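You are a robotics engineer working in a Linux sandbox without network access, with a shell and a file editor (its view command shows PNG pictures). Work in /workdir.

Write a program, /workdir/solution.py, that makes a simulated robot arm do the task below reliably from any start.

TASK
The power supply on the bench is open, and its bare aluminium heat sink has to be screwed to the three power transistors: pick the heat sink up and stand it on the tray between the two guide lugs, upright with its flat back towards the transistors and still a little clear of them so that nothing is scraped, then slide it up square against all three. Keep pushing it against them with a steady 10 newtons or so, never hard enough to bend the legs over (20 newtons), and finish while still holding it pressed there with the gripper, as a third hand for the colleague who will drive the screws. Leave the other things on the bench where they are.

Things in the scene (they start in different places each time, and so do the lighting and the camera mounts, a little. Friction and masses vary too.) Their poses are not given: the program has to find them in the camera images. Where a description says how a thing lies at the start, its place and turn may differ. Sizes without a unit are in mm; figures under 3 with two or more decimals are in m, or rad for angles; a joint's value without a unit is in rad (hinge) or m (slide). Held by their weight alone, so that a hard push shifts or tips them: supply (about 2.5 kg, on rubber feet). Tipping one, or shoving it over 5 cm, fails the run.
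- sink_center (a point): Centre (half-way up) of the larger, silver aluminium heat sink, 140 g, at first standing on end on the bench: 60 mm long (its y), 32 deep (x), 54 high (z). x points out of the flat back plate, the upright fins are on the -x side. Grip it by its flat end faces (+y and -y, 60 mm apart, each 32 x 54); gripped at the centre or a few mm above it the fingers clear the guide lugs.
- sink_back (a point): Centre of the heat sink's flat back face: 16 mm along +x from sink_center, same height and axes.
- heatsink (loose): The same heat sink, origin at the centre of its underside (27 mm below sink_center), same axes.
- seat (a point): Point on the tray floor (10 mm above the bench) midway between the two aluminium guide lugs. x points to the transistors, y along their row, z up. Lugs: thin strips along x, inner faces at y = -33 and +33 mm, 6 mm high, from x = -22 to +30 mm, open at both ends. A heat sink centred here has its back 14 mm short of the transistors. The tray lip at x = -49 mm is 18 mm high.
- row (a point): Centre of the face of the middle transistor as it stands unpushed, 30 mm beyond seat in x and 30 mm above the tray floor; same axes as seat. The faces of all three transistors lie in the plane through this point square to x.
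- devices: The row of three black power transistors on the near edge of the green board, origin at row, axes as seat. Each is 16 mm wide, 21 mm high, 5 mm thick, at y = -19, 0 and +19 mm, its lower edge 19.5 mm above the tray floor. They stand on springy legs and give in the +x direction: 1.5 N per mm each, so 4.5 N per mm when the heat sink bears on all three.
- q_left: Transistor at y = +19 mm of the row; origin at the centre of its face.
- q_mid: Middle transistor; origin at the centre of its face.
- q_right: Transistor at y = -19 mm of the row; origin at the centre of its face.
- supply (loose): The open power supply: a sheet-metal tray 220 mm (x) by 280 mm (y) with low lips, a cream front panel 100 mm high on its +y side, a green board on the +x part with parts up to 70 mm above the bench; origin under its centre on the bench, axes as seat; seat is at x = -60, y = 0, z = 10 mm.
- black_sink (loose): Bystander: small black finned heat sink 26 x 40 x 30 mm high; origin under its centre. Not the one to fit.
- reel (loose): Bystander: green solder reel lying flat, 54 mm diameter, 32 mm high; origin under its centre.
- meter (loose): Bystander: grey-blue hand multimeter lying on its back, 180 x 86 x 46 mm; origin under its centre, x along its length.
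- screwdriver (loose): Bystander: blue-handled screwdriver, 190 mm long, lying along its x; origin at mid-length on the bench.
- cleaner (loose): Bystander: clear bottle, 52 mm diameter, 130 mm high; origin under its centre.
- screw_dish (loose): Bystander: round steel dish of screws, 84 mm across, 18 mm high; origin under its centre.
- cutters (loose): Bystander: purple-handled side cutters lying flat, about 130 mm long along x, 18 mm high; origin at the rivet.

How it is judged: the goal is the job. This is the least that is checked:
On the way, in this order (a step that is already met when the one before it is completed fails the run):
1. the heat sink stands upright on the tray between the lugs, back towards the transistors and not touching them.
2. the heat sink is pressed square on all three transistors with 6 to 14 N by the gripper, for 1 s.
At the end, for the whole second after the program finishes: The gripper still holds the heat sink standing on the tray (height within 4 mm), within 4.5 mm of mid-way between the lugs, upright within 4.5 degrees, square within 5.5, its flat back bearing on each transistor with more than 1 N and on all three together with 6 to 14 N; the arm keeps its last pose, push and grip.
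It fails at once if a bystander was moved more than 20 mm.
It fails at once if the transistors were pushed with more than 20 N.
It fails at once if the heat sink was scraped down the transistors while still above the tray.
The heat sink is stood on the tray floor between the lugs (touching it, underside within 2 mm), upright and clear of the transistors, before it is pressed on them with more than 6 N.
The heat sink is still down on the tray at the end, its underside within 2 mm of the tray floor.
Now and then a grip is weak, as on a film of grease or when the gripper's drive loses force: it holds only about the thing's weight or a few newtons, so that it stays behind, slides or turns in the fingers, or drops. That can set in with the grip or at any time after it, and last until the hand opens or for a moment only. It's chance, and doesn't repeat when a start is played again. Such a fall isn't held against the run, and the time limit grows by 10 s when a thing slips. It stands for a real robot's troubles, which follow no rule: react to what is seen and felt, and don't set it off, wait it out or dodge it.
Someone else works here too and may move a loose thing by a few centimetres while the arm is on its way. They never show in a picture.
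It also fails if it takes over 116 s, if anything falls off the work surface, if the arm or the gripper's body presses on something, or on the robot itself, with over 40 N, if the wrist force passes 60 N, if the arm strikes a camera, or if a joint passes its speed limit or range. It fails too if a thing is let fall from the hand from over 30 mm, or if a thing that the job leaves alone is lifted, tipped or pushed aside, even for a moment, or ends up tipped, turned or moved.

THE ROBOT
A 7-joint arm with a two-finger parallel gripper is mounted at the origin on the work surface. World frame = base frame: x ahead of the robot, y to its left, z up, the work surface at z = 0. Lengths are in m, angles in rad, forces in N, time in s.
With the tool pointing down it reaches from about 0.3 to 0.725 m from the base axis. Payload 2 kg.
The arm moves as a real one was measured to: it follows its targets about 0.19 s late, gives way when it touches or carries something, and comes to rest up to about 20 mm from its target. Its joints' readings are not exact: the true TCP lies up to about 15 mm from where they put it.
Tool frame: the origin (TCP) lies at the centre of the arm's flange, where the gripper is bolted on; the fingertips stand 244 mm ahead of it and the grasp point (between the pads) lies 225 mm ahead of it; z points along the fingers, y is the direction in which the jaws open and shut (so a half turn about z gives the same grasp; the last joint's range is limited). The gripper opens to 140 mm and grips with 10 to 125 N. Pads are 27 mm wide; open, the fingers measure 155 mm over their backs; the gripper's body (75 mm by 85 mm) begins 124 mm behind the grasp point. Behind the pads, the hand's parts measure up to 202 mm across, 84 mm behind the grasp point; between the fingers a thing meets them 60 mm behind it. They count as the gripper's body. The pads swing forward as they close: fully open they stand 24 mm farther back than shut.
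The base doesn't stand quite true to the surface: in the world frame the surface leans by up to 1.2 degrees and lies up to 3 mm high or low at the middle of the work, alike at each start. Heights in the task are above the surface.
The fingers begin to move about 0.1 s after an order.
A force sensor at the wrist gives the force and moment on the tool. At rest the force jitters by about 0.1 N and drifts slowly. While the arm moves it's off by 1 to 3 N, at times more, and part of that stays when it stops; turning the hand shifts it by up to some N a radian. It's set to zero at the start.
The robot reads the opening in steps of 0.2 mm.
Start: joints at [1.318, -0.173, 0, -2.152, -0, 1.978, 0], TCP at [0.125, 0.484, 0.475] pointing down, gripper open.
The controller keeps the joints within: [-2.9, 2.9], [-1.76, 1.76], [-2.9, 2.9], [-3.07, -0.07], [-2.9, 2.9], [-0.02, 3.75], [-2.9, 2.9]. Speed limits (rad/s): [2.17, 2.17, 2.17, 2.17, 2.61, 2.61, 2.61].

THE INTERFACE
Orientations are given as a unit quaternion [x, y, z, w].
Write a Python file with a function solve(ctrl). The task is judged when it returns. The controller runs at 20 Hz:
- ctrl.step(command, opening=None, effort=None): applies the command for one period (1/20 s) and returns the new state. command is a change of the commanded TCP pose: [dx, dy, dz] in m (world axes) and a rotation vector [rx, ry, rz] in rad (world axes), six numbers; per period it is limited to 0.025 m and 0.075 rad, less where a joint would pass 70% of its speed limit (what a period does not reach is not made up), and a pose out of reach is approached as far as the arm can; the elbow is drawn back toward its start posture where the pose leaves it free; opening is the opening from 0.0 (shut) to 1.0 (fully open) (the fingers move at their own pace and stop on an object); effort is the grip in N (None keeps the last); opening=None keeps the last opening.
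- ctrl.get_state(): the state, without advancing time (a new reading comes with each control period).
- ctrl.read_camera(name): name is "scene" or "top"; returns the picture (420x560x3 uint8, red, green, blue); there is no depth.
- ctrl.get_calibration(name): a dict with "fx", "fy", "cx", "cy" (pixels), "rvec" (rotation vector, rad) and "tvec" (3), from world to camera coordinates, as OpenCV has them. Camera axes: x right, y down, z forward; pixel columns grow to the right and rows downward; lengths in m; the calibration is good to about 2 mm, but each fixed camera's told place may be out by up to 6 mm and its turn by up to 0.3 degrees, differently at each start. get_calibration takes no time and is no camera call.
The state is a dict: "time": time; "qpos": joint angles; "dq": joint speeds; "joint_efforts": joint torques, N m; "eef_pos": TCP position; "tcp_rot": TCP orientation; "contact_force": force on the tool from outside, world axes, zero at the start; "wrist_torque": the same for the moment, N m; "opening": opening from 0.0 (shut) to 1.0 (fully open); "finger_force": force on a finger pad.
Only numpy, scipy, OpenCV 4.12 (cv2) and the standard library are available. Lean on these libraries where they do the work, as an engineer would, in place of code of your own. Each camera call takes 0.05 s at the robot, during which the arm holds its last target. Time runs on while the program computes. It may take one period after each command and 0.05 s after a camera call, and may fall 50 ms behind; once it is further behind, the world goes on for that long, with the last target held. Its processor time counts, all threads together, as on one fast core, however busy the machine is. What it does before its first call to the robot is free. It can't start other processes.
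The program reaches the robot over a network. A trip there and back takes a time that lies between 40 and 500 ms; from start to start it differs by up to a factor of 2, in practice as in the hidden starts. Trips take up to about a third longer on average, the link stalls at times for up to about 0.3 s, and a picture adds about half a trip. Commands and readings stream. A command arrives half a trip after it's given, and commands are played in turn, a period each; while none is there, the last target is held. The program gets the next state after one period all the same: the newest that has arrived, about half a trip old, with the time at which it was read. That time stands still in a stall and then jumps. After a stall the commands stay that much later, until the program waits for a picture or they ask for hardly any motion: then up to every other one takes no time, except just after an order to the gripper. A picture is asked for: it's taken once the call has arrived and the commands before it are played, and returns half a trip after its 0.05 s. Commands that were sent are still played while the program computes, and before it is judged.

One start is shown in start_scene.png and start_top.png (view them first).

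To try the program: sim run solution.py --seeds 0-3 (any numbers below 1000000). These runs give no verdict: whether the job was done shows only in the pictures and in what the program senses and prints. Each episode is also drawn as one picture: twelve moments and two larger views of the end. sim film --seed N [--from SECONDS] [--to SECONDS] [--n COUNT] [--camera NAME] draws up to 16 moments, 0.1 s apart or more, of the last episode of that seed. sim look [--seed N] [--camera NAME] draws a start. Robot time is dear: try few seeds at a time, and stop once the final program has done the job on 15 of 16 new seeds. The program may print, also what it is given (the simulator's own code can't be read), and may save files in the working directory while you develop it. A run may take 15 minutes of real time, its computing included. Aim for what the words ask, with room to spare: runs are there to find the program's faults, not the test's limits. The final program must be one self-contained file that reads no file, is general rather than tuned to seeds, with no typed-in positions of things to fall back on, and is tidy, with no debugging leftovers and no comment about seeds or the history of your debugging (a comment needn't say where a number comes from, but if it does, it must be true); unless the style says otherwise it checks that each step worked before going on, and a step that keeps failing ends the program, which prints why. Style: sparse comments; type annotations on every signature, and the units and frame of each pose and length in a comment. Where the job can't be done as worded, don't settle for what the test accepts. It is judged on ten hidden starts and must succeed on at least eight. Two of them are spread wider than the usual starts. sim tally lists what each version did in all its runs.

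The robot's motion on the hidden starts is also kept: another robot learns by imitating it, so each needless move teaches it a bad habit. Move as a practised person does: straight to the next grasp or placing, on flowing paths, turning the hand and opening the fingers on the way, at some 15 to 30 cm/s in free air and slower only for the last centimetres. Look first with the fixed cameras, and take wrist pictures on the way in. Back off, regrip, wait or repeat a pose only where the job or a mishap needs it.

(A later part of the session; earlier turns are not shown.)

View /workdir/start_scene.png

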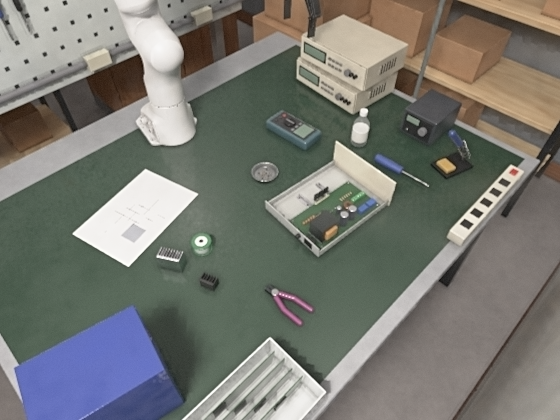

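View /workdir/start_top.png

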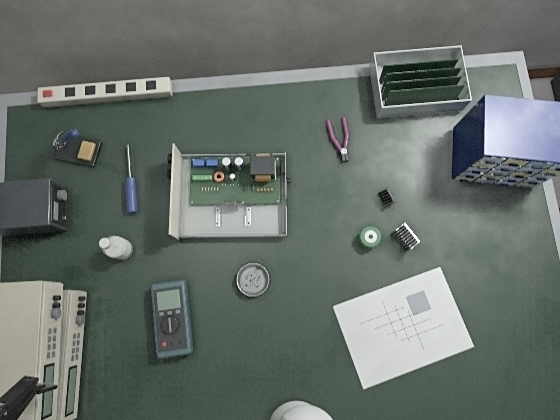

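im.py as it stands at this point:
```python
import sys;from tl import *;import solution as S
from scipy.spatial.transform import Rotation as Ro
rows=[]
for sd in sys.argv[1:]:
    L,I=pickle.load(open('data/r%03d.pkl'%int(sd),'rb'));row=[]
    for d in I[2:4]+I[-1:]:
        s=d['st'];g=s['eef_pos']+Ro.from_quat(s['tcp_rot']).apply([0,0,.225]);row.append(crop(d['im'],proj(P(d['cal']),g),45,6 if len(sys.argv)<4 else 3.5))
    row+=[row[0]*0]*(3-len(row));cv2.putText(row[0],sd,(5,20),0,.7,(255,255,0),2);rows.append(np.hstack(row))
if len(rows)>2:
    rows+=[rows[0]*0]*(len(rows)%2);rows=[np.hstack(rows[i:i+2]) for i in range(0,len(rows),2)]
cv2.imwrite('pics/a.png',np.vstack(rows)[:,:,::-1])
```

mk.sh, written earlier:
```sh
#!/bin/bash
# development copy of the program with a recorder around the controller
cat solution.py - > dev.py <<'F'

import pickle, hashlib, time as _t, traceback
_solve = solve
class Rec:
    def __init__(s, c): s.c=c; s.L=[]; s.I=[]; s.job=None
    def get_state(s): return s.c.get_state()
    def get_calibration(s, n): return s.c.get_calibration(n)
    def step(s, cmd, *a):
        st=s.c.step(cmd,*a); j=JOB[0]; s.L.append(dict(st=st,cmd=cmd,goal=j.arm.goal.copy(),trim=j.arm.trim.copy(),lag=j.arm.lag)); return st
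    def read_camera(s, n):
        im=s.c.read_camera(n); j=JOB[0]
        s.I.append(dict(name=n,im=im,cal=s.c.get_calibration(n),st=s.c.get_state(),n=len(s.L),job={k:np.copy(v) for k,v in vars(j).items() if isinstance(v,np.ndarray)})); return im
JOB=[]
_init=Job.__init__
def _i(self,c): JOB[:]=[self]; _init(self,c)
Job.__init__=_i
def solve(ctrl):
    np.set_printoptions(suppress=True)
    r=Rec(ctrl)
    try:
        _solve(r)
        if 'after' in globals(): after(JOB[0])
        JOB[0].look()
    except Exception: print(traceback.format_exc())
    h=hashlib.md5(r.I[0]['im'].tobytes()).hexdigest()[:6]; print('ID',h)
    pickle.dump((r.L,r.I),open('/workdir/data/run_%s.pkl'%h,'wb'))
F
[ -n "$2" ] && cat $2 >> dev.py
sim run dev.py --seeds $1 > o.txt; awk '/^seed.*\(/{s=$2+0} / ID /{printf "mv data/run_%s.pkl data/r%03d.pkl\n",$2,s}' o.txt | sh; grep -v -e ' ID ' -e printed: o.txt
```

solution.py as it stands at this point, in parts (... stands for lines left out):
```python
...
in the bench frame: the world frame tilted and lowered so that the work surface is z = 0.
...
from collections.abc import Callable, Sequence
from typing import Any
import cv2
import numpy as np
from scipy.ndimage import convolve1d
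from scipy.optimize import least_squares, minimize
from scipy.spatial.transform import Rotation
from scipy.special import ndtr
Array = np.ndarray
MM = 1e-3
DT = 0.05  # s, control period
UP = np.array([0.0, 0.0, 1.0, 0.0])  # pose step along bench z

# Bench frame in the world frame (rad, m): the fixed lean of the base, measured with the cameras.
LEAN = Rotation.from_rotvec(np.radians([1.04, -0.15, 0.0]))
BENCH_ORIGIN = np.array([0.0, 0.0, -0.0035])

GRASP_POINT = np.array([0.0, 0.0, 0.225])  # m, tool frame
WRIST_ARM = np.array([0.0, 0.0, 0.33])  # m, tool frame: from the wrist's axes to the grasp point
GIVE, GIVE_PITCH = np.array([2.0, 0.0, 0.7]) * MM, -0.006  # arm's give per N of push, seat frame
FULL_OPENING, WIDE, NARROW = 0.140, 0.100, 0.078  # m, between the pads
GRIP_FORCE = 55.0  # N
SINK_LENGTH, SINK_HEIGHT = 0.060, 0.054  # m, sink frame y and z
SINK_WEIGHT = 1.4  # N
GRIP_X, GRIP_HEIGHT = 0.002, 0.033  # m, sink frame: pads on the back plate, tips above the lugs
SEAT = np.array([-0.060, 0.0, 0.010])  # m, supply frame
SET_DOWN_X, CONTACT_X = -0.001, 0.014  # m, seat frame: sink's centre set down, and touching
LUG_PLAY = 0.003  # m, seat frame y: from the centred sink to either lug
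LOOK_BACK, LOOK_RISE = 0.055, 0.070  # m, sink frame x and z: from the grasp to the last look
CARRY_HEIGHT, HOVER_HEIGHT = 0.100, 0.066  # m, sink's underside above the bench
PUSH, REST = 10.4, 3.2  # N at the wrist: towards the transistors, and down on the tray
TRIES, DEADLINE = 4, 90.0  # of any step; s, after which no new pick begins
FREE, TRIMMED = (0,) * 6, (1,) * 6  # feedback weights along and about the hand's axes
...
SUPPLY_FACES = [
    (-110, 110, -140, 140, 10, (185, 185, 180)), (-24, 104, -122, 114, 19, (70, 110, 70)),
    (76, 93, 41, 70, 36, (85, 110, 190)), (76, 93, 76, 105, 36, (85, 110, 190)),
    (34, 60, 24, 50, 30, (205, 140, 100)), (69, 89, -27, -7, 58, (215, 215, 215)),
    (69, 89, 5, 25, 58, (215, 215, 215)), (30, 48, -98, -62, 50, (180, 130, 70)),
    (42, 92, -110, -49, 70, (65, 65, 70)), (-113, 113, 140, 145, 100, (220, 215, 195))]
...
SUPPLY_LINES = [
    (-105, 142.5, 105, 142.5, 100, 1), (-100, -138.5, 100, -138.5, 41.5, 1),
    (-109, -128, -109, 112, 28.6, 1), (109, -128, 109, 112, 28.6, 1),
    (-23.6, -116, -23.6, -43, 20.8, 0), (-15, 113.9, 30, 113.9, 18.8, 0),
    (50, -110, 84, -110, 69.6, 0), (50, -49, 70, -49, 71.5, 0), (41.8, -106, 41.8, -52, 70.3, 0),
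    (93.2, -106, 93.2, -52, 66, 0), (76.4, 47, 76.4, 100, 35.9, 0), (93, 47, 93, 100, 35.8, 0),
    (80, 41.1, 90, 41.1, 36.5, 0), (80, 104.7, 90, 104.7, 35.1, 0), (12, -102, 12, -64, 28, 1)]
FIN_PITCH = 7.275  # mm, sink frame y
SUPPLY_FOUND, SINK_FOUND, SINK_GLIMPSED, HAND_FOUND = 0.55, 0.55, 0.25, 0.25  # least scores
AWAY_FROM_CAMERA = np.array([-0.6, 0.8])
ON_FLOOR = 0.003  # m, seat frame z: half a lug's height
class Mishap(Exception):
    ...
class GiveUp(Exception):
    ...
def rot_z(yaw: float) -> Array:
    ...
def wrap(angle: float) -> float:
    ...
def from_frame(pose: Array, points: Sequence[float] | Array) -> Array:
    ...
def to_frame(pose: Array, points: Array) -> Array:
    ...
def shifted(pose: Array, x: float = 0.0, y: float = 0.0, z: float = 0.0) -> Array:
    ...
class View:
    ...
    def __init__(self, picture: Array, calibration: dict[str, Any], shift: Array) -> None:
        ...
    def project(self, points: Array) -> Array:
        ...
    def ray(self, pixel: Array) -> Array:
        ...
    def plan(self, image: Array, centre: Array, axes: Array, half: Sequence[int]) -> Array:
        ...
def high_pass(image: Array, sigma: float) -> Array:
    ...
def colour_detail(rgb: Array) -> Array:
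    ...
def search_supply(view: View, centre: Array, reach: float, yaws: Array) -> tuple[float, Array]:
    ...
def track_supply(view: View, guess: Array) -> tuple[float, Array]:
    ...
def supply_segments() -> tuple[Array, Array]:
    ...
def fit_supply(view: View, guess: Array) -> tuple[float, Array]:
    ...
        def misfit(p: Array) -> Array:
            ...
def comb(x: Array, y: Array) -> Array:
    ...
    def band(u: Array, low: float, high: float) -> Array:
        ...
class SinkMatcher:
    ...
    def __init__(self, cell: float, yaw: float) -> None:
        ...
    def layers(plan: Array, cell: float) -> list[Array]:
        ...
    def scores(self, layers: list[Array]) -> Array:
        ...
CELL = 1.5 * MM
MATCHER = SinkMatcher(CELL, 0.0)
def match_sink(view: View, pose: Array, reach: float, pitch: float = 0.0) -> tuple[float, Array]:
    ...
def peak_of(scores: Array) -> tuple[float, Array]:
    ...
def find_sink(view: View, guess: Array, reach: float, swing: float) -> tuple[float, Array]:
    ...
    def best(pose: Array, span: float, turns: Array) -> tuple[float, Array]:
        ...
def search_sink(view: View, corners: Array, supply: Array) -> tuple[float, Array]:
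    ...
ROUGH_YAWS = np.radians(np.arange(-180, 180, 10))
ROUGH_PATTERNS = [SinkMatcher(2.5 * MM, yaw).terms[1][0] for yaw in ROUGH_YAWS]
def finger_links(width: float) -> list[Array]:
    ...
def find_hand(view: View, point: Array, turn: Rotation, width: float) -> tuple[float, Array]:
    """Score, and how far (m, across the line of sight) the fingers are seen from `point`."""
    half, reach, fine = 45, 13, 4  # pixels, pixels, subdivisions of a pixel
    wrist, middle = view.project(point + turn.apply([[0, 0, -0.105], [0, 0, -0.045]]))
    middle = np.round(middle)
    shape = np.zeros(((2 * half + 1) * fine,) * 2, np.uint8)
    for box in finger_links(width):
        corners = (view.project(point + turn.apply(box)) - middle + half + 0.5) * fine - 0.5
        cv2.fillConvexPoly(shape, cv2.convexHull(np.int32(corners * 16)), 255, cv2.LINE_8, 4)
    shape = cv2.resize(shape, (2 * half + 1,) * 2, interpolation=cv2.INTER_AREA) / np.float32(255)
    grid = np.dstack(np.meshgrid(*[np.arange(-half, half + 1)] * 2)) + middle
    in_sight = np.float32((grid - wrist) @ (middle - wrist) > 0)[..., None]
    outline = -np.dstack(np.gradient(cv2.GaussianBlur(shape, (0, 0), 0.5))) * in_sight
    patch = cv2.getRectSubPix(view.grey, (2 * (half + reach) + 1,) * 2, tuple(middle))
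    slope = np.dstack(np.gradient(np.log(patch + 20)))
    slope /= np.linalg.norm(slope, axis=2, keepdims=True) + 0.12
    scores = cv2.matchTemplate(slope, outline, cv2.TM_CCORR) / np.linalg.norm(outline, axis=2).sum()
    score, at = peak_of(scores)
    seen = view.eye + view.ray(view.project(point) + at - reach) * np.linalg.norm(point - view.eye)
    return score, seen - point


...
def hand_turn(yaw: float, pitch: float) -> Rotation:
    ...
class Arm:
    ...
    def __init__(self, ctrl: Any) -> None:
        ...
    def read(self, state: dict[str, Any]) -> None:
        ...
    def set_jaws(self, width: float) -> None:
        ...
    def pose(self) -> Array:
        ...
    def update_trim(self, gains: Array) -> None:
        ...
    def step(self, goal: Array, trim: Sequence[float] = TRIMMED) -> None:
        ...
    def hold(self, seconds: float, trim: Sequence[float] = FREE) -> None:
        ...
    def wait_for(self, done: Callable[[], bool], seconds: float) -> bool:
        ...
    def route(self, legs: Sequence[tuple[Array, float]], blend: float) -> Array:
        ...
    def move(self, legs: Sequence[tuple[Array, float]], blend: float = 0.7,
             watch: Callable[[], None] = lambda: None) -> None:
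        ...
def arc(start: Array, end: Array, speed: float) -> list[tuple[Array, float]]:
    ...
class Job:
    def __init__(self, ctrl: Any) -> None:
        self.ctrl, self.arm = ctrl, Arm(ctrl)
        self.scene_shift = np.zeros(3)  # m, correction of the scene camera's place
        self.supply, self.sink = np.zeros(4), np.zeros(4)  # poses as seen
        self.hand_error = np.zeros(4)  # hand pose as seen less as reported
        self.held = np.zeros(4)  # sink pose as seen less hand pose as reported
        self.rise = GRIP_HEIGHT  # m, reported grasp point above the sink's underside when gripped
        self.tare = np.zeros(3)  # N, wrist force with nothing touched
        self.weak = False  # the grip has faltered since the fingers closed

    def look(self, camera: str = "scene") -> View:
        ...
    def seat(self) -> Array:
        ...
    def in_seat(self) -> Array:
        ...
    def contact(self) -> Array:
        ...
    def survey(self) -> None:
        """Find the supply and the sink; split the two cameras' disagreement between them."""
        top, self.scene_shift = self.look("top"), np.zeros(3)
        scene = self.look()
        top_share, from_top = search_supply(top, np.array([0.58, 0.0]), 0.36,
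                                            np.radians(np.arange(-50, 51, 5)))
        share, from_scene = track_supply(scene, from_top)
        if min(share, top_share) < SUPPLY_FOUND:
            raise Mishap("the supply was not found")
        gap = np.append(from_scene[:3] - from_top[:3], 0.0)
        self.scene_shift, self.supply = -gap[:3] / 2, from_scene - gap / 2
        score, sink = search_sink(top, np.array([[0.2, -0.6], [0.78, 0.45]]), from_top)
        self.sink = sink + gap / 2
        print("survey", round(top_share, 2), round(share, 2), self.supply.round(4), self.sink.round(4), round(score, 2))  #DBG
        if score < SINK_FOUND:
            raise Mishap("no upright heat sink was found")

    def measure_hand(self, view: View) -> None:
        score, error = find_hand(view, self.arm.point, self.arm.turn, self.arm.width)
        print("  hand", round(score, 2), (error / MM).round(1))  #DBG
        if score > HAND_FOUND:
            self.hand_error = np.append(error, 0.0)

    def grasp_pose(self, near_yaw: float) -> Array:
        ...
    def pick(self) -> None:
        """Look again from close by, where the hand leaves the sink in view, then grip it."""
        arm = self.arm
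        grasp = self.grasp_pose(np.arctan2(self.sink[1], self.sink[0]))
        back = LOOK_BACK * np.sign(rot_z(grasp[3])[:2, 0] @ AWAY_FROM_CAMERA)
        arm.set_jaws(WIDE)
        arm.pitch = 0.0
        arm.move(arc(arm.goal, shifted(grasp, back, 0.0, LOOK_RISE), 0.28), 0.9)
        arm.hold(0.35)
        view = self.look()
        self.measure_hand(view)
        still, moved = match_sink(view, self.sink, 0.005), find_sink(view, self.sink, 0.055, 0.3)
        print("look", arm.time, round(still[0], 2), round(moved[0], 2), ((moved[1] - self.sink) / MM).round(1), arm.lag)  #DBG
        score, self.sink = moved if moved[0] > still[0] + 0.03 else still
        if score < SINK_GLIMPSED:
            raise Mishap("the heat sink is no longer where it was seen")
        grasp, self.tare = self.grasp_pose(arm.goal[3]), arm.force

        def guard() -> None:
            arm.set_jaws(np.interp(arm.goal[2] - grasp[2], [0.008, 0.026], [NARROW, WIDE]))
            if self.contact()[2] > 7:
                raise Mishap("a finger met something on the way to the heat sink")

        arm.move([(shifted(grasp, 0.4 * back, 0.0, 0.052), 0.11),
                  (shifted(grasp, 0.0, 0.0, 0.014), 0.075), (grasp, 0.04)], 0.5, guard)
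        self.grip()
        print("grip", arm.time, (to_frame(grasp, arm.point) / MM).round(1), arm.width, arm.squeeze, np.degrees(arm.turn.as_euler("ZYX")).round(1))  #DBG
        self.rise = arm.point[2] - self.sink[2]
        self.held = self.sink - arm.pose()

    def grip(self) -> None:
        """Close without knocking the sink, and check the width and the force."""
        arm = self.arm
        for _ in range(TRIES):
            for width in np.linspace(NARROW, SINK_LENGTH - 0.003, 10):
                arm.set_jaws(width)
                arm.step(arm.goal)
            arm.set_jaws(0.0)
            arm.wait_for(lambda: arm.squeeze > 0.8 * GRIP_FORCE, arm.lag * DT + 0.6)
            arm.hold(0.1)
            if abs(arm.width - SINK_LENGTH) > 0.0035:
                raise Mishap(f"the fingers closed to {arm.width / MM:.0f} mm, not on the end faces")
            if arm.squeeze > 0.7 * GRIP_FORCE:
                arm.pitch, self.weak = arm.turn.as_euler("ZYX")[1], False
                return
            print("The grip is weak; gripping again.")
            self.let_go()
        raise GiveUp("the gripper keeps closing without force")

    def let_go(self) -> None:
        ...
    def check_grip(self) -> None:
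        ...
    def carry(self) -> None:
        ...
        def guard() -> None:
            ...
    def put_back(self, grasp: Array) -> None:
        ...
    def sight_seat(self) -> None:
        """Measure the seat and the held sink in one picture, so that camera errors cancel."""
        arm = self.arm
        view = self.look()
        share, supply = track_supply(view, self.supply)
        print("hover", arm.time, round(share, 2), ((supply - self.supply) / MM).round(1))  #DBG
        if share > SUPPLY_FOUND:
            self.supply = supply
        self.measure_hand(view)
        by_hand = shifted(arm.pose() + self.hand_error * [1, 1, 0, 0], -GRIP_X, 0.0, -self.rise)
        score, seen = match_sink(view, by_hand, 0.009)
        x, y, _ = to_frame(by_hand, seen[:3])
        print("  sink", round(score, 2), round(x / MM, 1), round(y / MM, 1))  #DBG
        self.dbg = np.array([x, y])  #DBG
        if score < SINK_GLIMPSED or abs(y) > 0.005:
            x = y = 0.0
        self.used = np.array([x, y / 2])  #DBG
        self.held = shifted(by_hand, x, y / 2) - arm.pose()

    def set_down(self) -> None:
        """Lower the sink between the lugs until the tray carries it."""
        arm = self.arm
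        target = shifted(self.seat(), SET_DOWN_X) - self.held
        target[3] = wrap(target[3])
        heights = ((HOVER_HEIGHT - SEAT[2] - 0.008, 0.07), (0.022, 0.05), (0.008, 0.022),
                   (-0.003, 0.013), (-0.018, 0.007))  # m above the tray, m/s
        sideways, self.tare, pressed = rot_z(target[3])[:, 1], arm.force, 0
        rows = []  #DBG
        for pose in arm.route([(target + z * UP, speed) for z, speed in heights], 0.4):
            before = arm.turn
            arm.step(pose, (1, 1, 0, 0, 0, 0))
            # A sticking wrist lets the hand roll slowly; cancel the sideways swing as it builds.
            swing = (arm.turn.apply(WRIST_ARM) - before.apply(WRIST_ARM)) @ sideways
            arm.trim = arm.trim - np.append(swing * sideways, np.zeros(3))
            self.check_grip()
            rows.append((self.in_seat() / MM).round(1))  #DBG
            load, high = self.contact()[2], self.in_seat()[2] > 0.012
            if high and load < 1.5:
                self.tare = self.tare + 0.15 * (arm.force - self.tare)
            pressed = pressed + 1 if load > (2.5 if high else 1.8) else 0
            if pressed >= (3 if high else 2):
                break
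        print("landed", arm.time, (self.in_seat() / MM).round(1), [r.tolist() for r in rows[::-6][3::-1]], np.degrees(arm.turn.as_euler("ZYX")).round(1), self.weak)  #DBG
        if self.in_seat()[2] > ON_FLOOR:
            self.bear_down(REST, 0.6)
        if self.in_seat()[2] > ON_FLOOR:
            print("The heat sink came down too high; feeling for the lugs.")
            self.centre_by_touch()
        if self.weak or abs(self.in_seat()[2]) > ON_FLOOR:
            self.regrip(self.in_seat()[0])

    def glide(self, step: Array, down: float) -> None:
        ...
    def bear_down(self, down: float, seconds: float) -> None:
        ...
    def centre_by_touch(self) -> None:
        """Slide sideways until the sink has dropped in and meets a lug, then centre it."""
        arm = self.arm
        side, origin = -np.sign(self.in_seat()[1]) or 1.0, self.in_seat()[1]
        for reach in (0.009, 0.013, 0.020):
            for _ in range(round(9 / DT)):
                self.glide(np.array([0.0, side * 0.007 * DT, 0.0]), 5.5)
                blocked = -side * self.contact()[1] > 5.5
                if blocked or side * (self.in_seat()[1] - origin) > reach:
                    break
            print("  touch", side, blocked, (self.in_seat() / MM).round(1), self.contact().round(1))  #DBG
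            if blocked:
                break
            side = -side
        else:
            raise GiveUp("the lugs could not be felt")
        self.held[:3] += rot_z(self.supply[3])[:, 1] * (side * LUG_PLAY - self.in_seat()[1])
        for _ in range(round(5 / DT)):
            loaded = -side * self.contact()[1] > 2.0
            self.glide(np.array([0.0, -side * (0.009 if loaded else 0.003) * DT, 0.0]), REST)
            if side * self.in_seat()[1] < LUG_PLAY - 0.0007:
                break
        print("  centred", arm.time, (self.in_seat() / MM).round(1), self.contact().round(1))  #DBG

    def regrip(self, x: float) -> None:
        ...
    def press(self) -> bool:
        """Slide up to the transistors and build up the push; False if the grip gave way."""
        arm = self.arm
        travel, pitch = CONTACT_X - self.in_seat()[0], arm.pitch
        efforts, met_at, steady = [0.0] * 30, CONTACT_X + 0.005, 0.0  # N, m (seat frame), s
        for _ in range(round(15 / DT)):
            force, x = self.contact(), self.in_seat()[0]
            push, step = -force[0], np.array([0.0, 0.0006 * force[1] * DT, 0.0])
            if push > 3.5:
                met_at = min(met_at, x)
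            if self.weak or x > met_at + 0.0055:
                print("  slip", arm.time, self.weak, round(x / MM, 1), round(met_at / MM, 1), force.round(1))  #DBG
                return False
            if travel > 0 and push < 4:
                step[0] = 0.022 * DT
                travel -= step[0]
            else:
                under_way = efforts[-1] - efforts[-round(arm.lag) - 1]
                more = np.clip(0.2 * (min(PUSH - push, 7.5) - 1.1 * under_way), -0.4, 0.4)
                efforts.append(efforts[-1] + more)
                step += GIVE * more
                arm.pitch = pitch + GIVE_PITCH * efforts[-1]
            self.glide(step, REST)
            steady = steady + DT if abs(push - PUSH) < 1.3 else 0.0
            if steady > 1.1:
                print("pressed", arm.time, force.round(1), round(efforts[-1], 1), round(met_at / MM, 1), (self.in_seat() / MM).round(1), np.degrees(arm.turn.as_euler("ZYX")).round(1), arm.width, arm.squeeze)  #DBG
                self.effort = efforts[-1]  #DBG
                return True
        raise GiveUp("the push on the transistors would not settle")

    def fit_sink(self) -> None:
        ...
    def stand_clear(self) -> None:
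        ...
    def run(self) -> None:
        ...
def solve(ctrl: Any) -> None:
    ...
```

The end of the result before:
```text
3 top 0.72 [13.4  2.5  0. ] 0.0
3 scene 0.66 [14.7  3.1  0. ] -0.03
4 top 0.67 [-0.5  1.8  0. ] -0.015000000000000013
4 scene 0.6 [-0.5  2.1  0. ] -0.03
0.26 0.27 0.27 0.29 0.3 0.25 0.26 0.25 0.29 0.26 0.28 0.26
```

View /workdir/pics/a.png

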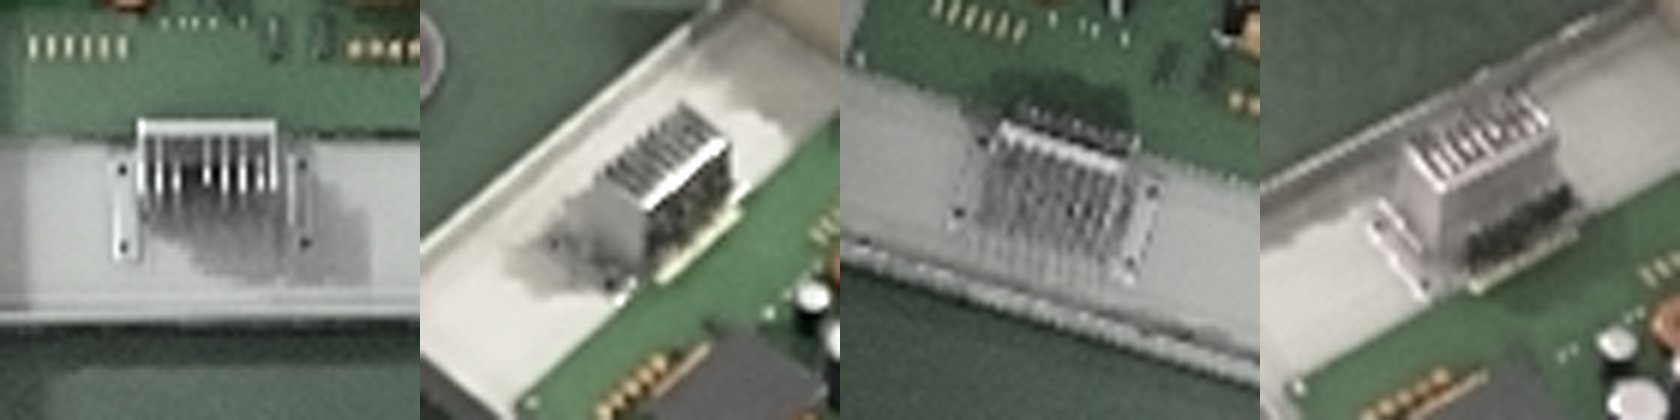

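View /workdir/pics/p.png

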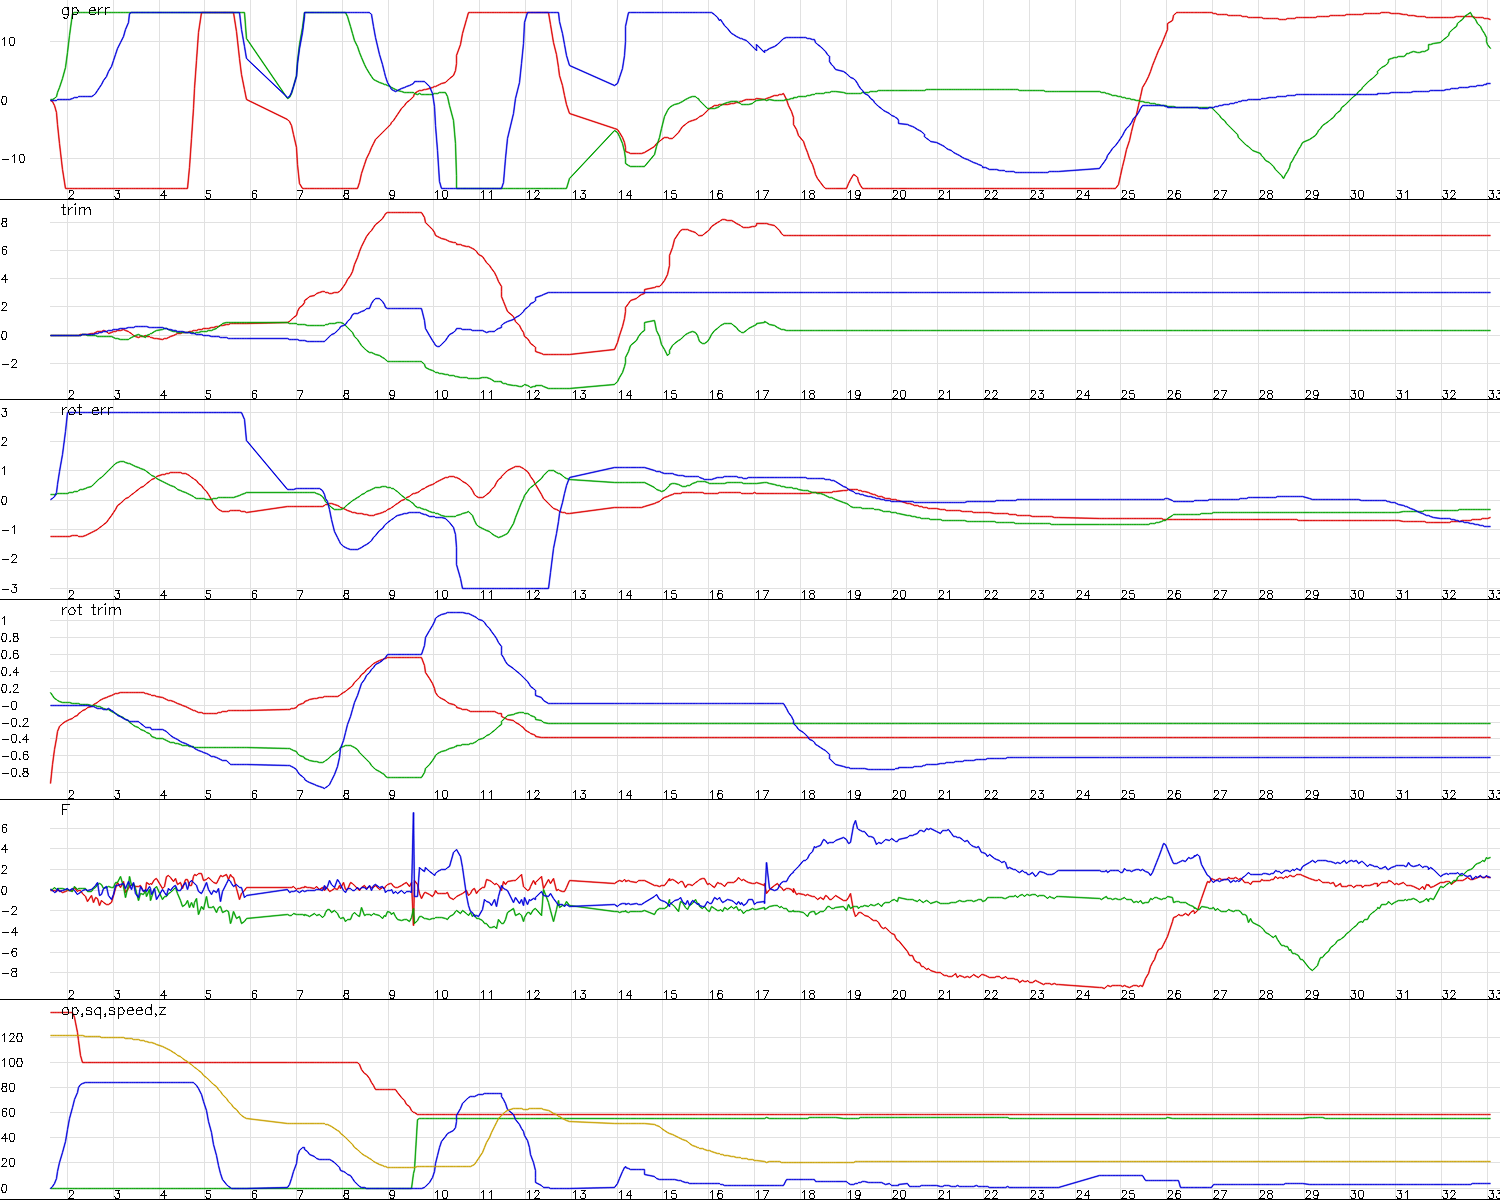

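```bash
cd /workdir; python3 - <<'E'
s=open('solution.py').read()
def R(a,b):
    global s
    assert a in s,a
    s=s.replace(a,b)
R('''BENCH_ORIGIN = np.array([0.0, 0.0, -0.0035])
''','''BENCH_ORIGIN = np.array([0.0, 0.0, -0.0035])
# True less reported grasp point (m), measured by touching the bench; the camera refines x and y.
HAND_BIAS = np.array([-0.010, 0.008, -0.008, 0.0])
''')
R("self.hand_error = np.zeros(4)  #","self.hand_error = HAND_BIAS  #")
R('''    seen = view.eye + view.ray(view.project(point) + at - reach) * np.linalg.norm(point - view.eye)
    return score, seen - point''','''    ray = view.ray(view.project(point) + at - reach)
    return score, view.eye + ray * (point[2] - view.eye[2]) / ray[2]''')
R('''    """Score, and how far (m, across the line of sight) the fingers are seen from `point`."""''','''    """Score and place (m) of the grasp point as seen near `point`, at the same height."""''')
R('''    patch = cv2.getRectSubPix''','''    if width < SINK_LENGTH + 0.003:  # the held sink hides the far pad
        far = np.sign(turn.apply([0, 1, 0]) @ (point - view.eye))
        block = np.array([[x, far * y, z] for x in (-18, 18) for y in (-8, 30) for z in (-22, 35)])
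        corners = view.project(point + turn.apply(block * MM)) - middle + half
        cv2.fillConvexPoly(outline, cv2.convexHull(np.int32(np.round(corners))), 0.0)
    patch = cv2.getRectSubPix''')
R('''        score, error = find_hand(view, self.arm.point, self.arm.turn, self.arm.width)
        print("  hand", round(score, 2), (error / MM).round(1))  #DBG
        if score > HAND_FOUND:
            self.hand_error = np.append(error, 0.0)''','''        arm = self.arm
        score, seen = find_hand(view, arm.point + self.hand_error[:3], arm.turn, arm.width)
        print("  hand", round(score, 2), ((seen - arm.point) / MM).round(1))  #DBG
        if score > HAND_FOUND:
            self.hand_error = np.append(seen - arm.point, 0.0)''')
R("GRIP_X, GRIP_HEIGHT = 0.002, 0.033","GRIP_X, GRIP_HEIGHT = 0.002, 0.034")
R('''        if score < SINK_GLIMPSED or abs(y) > 0.005:
            x = y = 0.0
''','''        if score < SINK_GLIMPSED:
            x = y = 0.0
        elif abs(y) > 0.0035:  # matched one fin off
            y = 0.0
''')
R('''        self.sink = sink + gap / 2
''','''        if score < SINK_FOUND:
            score, sink = find_sink(top, shifted(from_top, *SEAT), 0.06, np.pi)
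        self.sink = sink + gap / 2
''')
R("(min(PUSH - push, 7.5) - 1.1 * under_way), -0.4, 0.4)","(min(PUSH - push, 7.5) - 0.8 * under_way), -0.45, 0.45)")
R("if push > 3.5:","if push > 3.5 and x > CONTACT_X - 0.006:")
R("side * 0.007 * DT","side * 0.012 * DT")
R("(0.009 if loaded else 0.003)","(0.013 if loaded else 0.004)")
R("""        rows = []  #DBG
        for pose in arm.route(""","""        rows = []  #DBG
        for pose in arm.route(""")
R("""(0.008, 0.022),
                   (-0.003, 0.013), (-0.018, 0.007))""","""(0.008, 0.024),
                   (-0.005, 0.014), (-0.018, 0.008))""")
open('solution.py','w').write(s)
p=open('probe.py').read()
open('probe2.py','w').write(p+'''
    go([0,.0004,0],25)
    for ax in(0,1):
        rows=[]
        for sg,n in((1,35),(-1,80),(1,45)):
            for _ in range(n):
                arm.trim=arm.trim+np.r_[0,0,0,axes[:,ax]*sg*.002];f=(arm.force-j.tare)@axes
                go([.00004*f[0],.00004*f[1],0],1);e=np.degrees(arm.turn.as_euler('ZYX'));rows.append((wrap(np.radians(e[2]-180))*57.3 if ax==0 else e[1],j.in_seat()[2]/MM))
        print('ROCK',ax,np.round(rows[::7],2).tolist())
''')
E
./mk.sh 3,4 probe2.py; ./mk.sh 7-11 probe.py; python3 im.py 3 4 7 8 9 10 11
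```

View /workdir/pics/a.png

```text
seed 3: ran (52.25 s, 0.22 s of it while the program computed)
  peaks (forces smoothed over 0.04 s; joint_speed as a share of its limit): {'wrist_N': 10.85, 'joint_speed': 0.35}; upsets: ['heatsink was moved 25 mm at 5.5 s']
    survey 0.9 1.0 [0.6361 0.0061 0.     0.0406] [ 0.4557 -0.4167  0.     -2.7275] 0.84
      hand 0.5 [-3.8  7.7 -8. ]
    look 7.4167 0.38 0.7 [-11.3  25.6   0.    0. ] 14.433737616015323
    grip 10.3167 [ 0.9 -0.5 -1.3] 0.058596 55.08213316923502 [-156.3   -0.  -179.9]
    hover 14.8417 0.94 [ 0.1  0.1  0.  -0.6]
      hand 0.52 [-10.1   7.4  -8. ]
      sink 0.4 8.3 -1.0
    landed 17.8083 [ 0.4 -1.  -0.8] [[-1.3, -1.4, 9.6], [-0.7, -1.3, 4.5], [-0.3, -1.2, 1.2], [0.4, -1.0, -0.8]] [  1.3   0.5 179.1] False
    pressed 22.3583 [-10.2   0.2   3.4] 14.7 15.5 [17.7 -0.9 -0.5] [  2.3  -0.7 178.9] 0.058596 55.50426647278982
    The heat sink is held against the transistors.
      y err: hand 2.6 sink 1.6
    PROBE [[14.4, 5.3, -1.1], [14.1, -1.2, -0.9]] gap 6.5 centre 2.1
    ROCK 0 [[-0.66, -0.72], [-0.66, -0.72], [-0.66, -0.72], [-0.62, -0.73], [0.03, -0.46], [0.73, -0.16], [1.53, 0.17], [1.99, 0.37], [2.0, 0.38], [1.87, 0.32], [1.44, 0.16], [0.85, -0.09], [0.24, -0.34], [-0.52, -0.67], [-1.26, -0.95], [-2.07, -1.22], [-2.26, -1.19], [-2.27, -1.18], [-2.28, -1.19], [-2.28, -1.18], [-2.25, -1.17], [-1.86, -1.22], [-1.29, -1.02]]
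    ROCK 1 [[-0.34, -0.72], [-0.42, -0.41], [-0.48, -0.24], [-0.47, -0.23], [0.11, -0.06], [1.21, 0.26], [1.96, 0.43], [2.13, 0.45], [2.13, 0.45], [2.06, 0.39], [1.32, 0.1], [0.69, -0.04], [-0.12, -0.22], [-0.9, -0.24], [-1.61, -0.14], [-2.29, -0.01], [-2.72, 0.1], [-2.74, 0.14], [-2.74, 0.14], [-2.74, 0.15], [-2.74, 0.15], [-2.44, 0.19], [-1.38, 0.09]]
seed 4: ran (52.63 s, 0.23 s of it while the program computed)
  peaks (forces smoothed over 0.04 s; joint_speed as a share of its limit): {'wrist_N': 10.8, 'joint_speed': 0.3}
    survey 0.87 0.97 [ 0.7071 -0.0182  0.     -0.2097] [ 0.3754 -0.3308  0.     -2.3785] 0.82
      hand 0.51 [-13.3   7.3  -8. ]
    look 7.2583 0.23 0.28 [ 1.5 -8.9  0.  15. ] 17.401123223580935
    grip 10.2667 [-1.9  1.3 -1.3] 0.058596 58.08255851268768 [-135.8    0.3 -180. ]
    hover 14.55 0.9 [ 0.1 -0.1  0.  -0.6]
      hand 0.39 [-13.8  11.   -8. ]
      sink 0.36 3.3 -1.4
    landed 17.1083 [-1.2 -0.2  1.3] [[-3.0, -1.7, 17.4], [-2.6, 0.5, 12.3], [-1.8, 0.0, 4.1], [-1.2, -0.2, 1.3]] [-11.6   0.4 179.5] False
    pressed 21.6333 [-10.5   0.2   3.2] 16.0 14.3 [16.3 -0.3  1.8] [-12.1  -1.1 179.2] 0.058596 57.870267033576965
    The heat sink is held against the transistors.
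      y err: hand 2.1 sink 0.6
    PROBE [[10.5, 4.7, 1.3], [9.4, -2.0, 1.6]] gap 6.8 centre 1.4
    ROCK 0 [[0.25, 1.71], [0.25, 1.71], [0.26, 1.72], [0.26, 1.71], [0.37, 1.73], [1.02, 2.0], [1.79, 2.29], [2.3, 2.48], [2.31, 2.5], [2.31, 2.5], [1.96, 2.39], [1.51, 2.25], [0.89, 2.04], [0.37, 1.84], [-0.52, 1.51], [-1.21, 1.26], [-1.85, 1.01], [-1.96, 1.01], [-1.97, 0.98], [-1.97, 0.99], [-1.98, 0.98], [-1.94, 0.97], [-1.62, 0.97]]
    ROCK 1 [[-0.55, 1.01], [-0.46, 1.27], [-0.4, 1.46], [-0.34, 1.66], [-0.22, 1.82], [0.7, 1.91], [1.59, 2.06], [2.35, 2.19], [2.46, 2.19], [2.46, 2.18], [2.25, 2.09], [1.62, 1.99], [0.7, 1.87], [-0.01, 1.84], [-0.76, 1.93], [-1.57, 2.12], [-2.25, 2.31], [-2.4, 2.38], [-2.44, 2.4], [-2.45, 2.41], [-2.45, 2.4], [-2.39, 2.45], [-1.41, 2.25]]
seed 3 drawn, picture: /workdir/pics/film_43_3.png
seed 4 drawn, picture: /workdir/pics/film_43_4.png
2 run
seed 7: ran (55.66 s, 0.53 s of it while the program computed)
  peaks (forces smoothed over 0.04 s; joint_speed as a share of its limit): {'wrist_N': 10.93, 'joint_speed': 0.3}
    survey 0.94 0.94 [ 0.5227  0.1115  0.     -0.1458] [ 0.3763 -0.4009  0.      0.3991] 0.86
      hand 0.45 [-11.5   9.   -8. ]
    look 8.2583 0.68 0.7 [ -4.1   1.3   0.  -30. ] 17.663718150558687
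    grip 11.3333 [ 2.7 -0.6 -1.2] 0.058368 57.833568279577364 [ 22.7  -0.6 180. ]
    Mishap: the grip went weak, so the heat sink was put back.
    survey 0.94 0.94 [ 0.5228  0.1115  0.     -0.1466] [ 0.3782 -0.407   0.      0.4141] 0.87
      hand 0.43 [-10.4   8.9  -8. ]
    look 26.7 0.73 0.73 [ -4.4   1.4   0.  -15. ] 17.706777419826473
    grip 29.75 [-0.2 -2.2  2.6] 0.058368 57.228438722150514 [ 23.8  -0.2 180. ]
    hover 34.55 0.9 [ 0.1  0.   0.  -0.8]
      hand 0.4 [-15.9   8.8  -8. ]
      sink 0.46 1.7 0.2
    landed 37.35 [-0.4 -0.1  2.8] [[-2.9, -0.1, 16.6], [-1.8, -0.0, 10.3], [-1.0, -0.3, 5.7], [-0.4, -0.1, 2.8]] [ -8.6   0.5 179.9] False
    pressed 41.8417 [-10.    0.2   5.4] 13.1 14.7 [16.6  1.8 -1.6] [ -8.2  -0.7 179.3] 0.058368 57.473574914911296
    The heat sink is held against the transistors.
      y err: hand 4.3 sink 4.5
    PROBE [[11.9, 7.2, -1.8], [13.4, 1.6, -1.9]] gap 5.5 centre 4.4
seed 8: ran (39.96 s, 0.27 s of it while the program computed)
  peaks (forces smoothed over 0.04 s; joint_speed as a share of its limit): {'wrist_N': 10.63, 'joint_speed': 0.49}; upsets: ['heatsink was moved 16 mm at 5.6 s']
    survey 0.9 0.9 [0.5667 0.1312 0.     0.1423] [ 0.5386 -0.286   0.      1.3463] 0.66
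      hand 0.43 [-0.5 10.6 -8. ]
    look 6.7333 0.21 0.65 [ 7.1 17.9  0.  15. ] 16.28444057126819
    grip 9.475 [ 0.4 -2.8  3.2] 0.058368 58.017117977142334 [ 78.2  -0.  180. ]
    hover 13.5417 0.84 [ 0.  -0.2  0.   2.8]
      hand 0.37 [-3.7  3.  -8. ]
      sink 0.14 -8.3 8.2
    landed 16.0667 [-2.1 -0.1  4.1] [[-4.5, -2.5, 18.1], [-3.2, -1.6, 11.8], [-2.8, -0.3, 7.0], [-2.1, -0.1, 4.1]] [  9.4   0.4 179.8] False
    The heat sink came down too high; feeling for the lugs.
      touch 1.0 False [-0.2  8.8 -1.5] [-0.8 -3.1  4.5]
      touch -1.0 True [ 1.9  2.5 -1.4] [-1.5  5.8  5. ]
      centred 24.875 [ 2.1 -2.  -1.5] [ 0.1 -1.1  3.6]
    pressed 28.8667 [-10.4  -0.2   3.4] 14.4 13.4 [15.4  3.  -1.2] [  8.6  -1.  179.4] 0.058368 58.12103033065796
    The heat sink is held against the transistors.
      y err: hand 0.3 sink 8.5
    PROBE [[12.4, 3.3, -1.6], [12.0, -2.7, -1.4]] gap 6.0 centre 0.3
seed 9: ran (30.8 s, 0.26 s of it while the program computed)
  peaks (forces smoothed over 0.04 s; joint_speed as a share of its limit): {'wrist_N': 10.22, 'joint_speed': 0.19}; upsets: ['heatsink was moved 22 mm at 4.7 s']
    survey 0.94 0.94 [0.5768 0.0909 0.     0.135 ] [ 0.5237 -0.1662  0.     -0.3441] 0.77
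      hand 0.48 [-8.1 13.7 -8. ]
    look 6.0583 0.03 0.64 [-18.9 -11.1   0.   15. ] 12.730076537287896
    grip 8.8333 [1.7 1.2 3.2] 0.058368 56.31129230841907 [ -19.1   -0.1 -179.7]
    hover 12.25 0.9 [ 0.3  0.2  0.  -1.6]
      hand 0.57 [-9.2 10.6 -8. ]
      sink 0.35 -2.9 -1.2
    landed 14.975 [ 1.  -0.3 -0.7] [[-0.8, -0.5, 11.1], [-0.3, -0.3, 6.2], [0.2, -0.3, 2.7], [1.0, -0.3, -0.7]] [   8.9    0.5 -179.4] False
    pressed 19.2 [-10.    0.2   4.2] 16.1 14.4 [16.4 -0.6 -0.1] [   7.7   -1.1 -179.8] 0.058368 56.146861754968995
    The heat sink is held against the transistors.
      y err: hand 2.8 sink 1.6
    PROBE [[9.4, 5.2, -0.7], [9.3, -0.7, -0.6]] gap 5.9 centre 2.2
seed 10: ran (37.05 s, 0.17 s of it while the program computed)
  peaks (forces smoothed over 0.04 s; joint_speed as a share of its limit): {'wrist_N': 11.26, 'joint_speed': 0.45}
    survey 0.94 0.94 [ 0.6276  0.0891  0.     -0.1805] [ 0.5632 -0.2732  0.      0.9077] 0.71
      hand 0.58 [-2.9  9.7 -8. ]
    look 7.2833 0.65 0.69 [ 0.  -1.4  0.   0. ] 17.595878154292137
    grip 10.4417 [ 2.8 -2.   3.3] 0.058368 56.33271328455521 [ 52.2  -0.  180. ]
    hover 14.575 0.87 [ 0.1 -0.   0.   1.2]
      hand 0.53 [-7.9  8.9 -8. ]
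      sink 0.46 -3.7 1.5
    landed 17.8083 [ 0.1  0.4 -1.1] [[-3.6, -1.1, 8.4], [-1.5, -0.8, 4.3], [-0.7, 0.4, 1.0], [0.1, 0.4, -1.1]] [ -9.    0.4 179.7] False
    pressed 23.0 [-10.2  -0.6   2.9] 14.6 14.2 [16.1  0.5 -0.5] [-10.3  -0.9 179.3] 0.058368 56.18153665942373
    The heat sink is held against the transistors.
      y err: hand 2.1 sink 3.6
    PROBE [[12.1, 5.7, -0.9], [13.2, -0.0, -0.8]] gap 5.7 centre 2.8
seed 11: ran (36.19 s, 0.29 s of it while the program computed)
  peaks (forces smoothed over 0.04 s; joint_speed as a share of its limit): {'wrist_N': 11.57, 'joint_speed': 0.31}
    survey 0.9 1.0 [ 0.5027  0.2059  0.     -0.2349] [ 0.5305 -0.4582  0.      2.7425] 0.83
      hand 0.49 [-7.1  8.  -8. ]
    look 7.3583 0.64 0.66 [ -1.4   2.4   0.  -15. ] 14.97071947557205
    grip 10.1667 [-1.5  0.2  3.3] 0.058596 56.21433246289101 [157.1   0.1 180. ]
    hover 15.35 0.94 [0.1 0.  0.  0.9]
      hand 0.35 [-17.4   5.8  -8. ]
      sink 0.21 1.0 -1.9
    landed 18.1583 [1.  1.4 1.6] [[-0.3, 0.2, 14.5], [0.1, 0.8, 8.7], [0.5, 1.1, 4.5], [1.0, 1.4, 1.6]] [-14.6   0.1 179.8] False
    pressed 21.925 [-10.2   0.3   3.1] 13.5 11.4 [13.3 -0.1  1.5] [-12.7  -1.9 178.9] 0.058596 56.2096543612887
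    The heat sink is held against the transistors.
      y err: hand 6.5 sink 4.6
    PROBE [[-2.0, 9.8, -4.6], [5.2, 3.2, -4.6]] gap 6.6 centre 6.5
seed 7 drawn, picture: /workdir/pics/film_48_7.png
seed 8 drawn, picture: /workdir/pics/film_48_8.png
seed 9 drawn, picture: /workdir/pics/film_48_9.png
seed 10 drawn, picture: /workdir/pics/film_48_10.png
seed 11 drawn, picture: /workdir/pics/film_48_11.png
5 run
```

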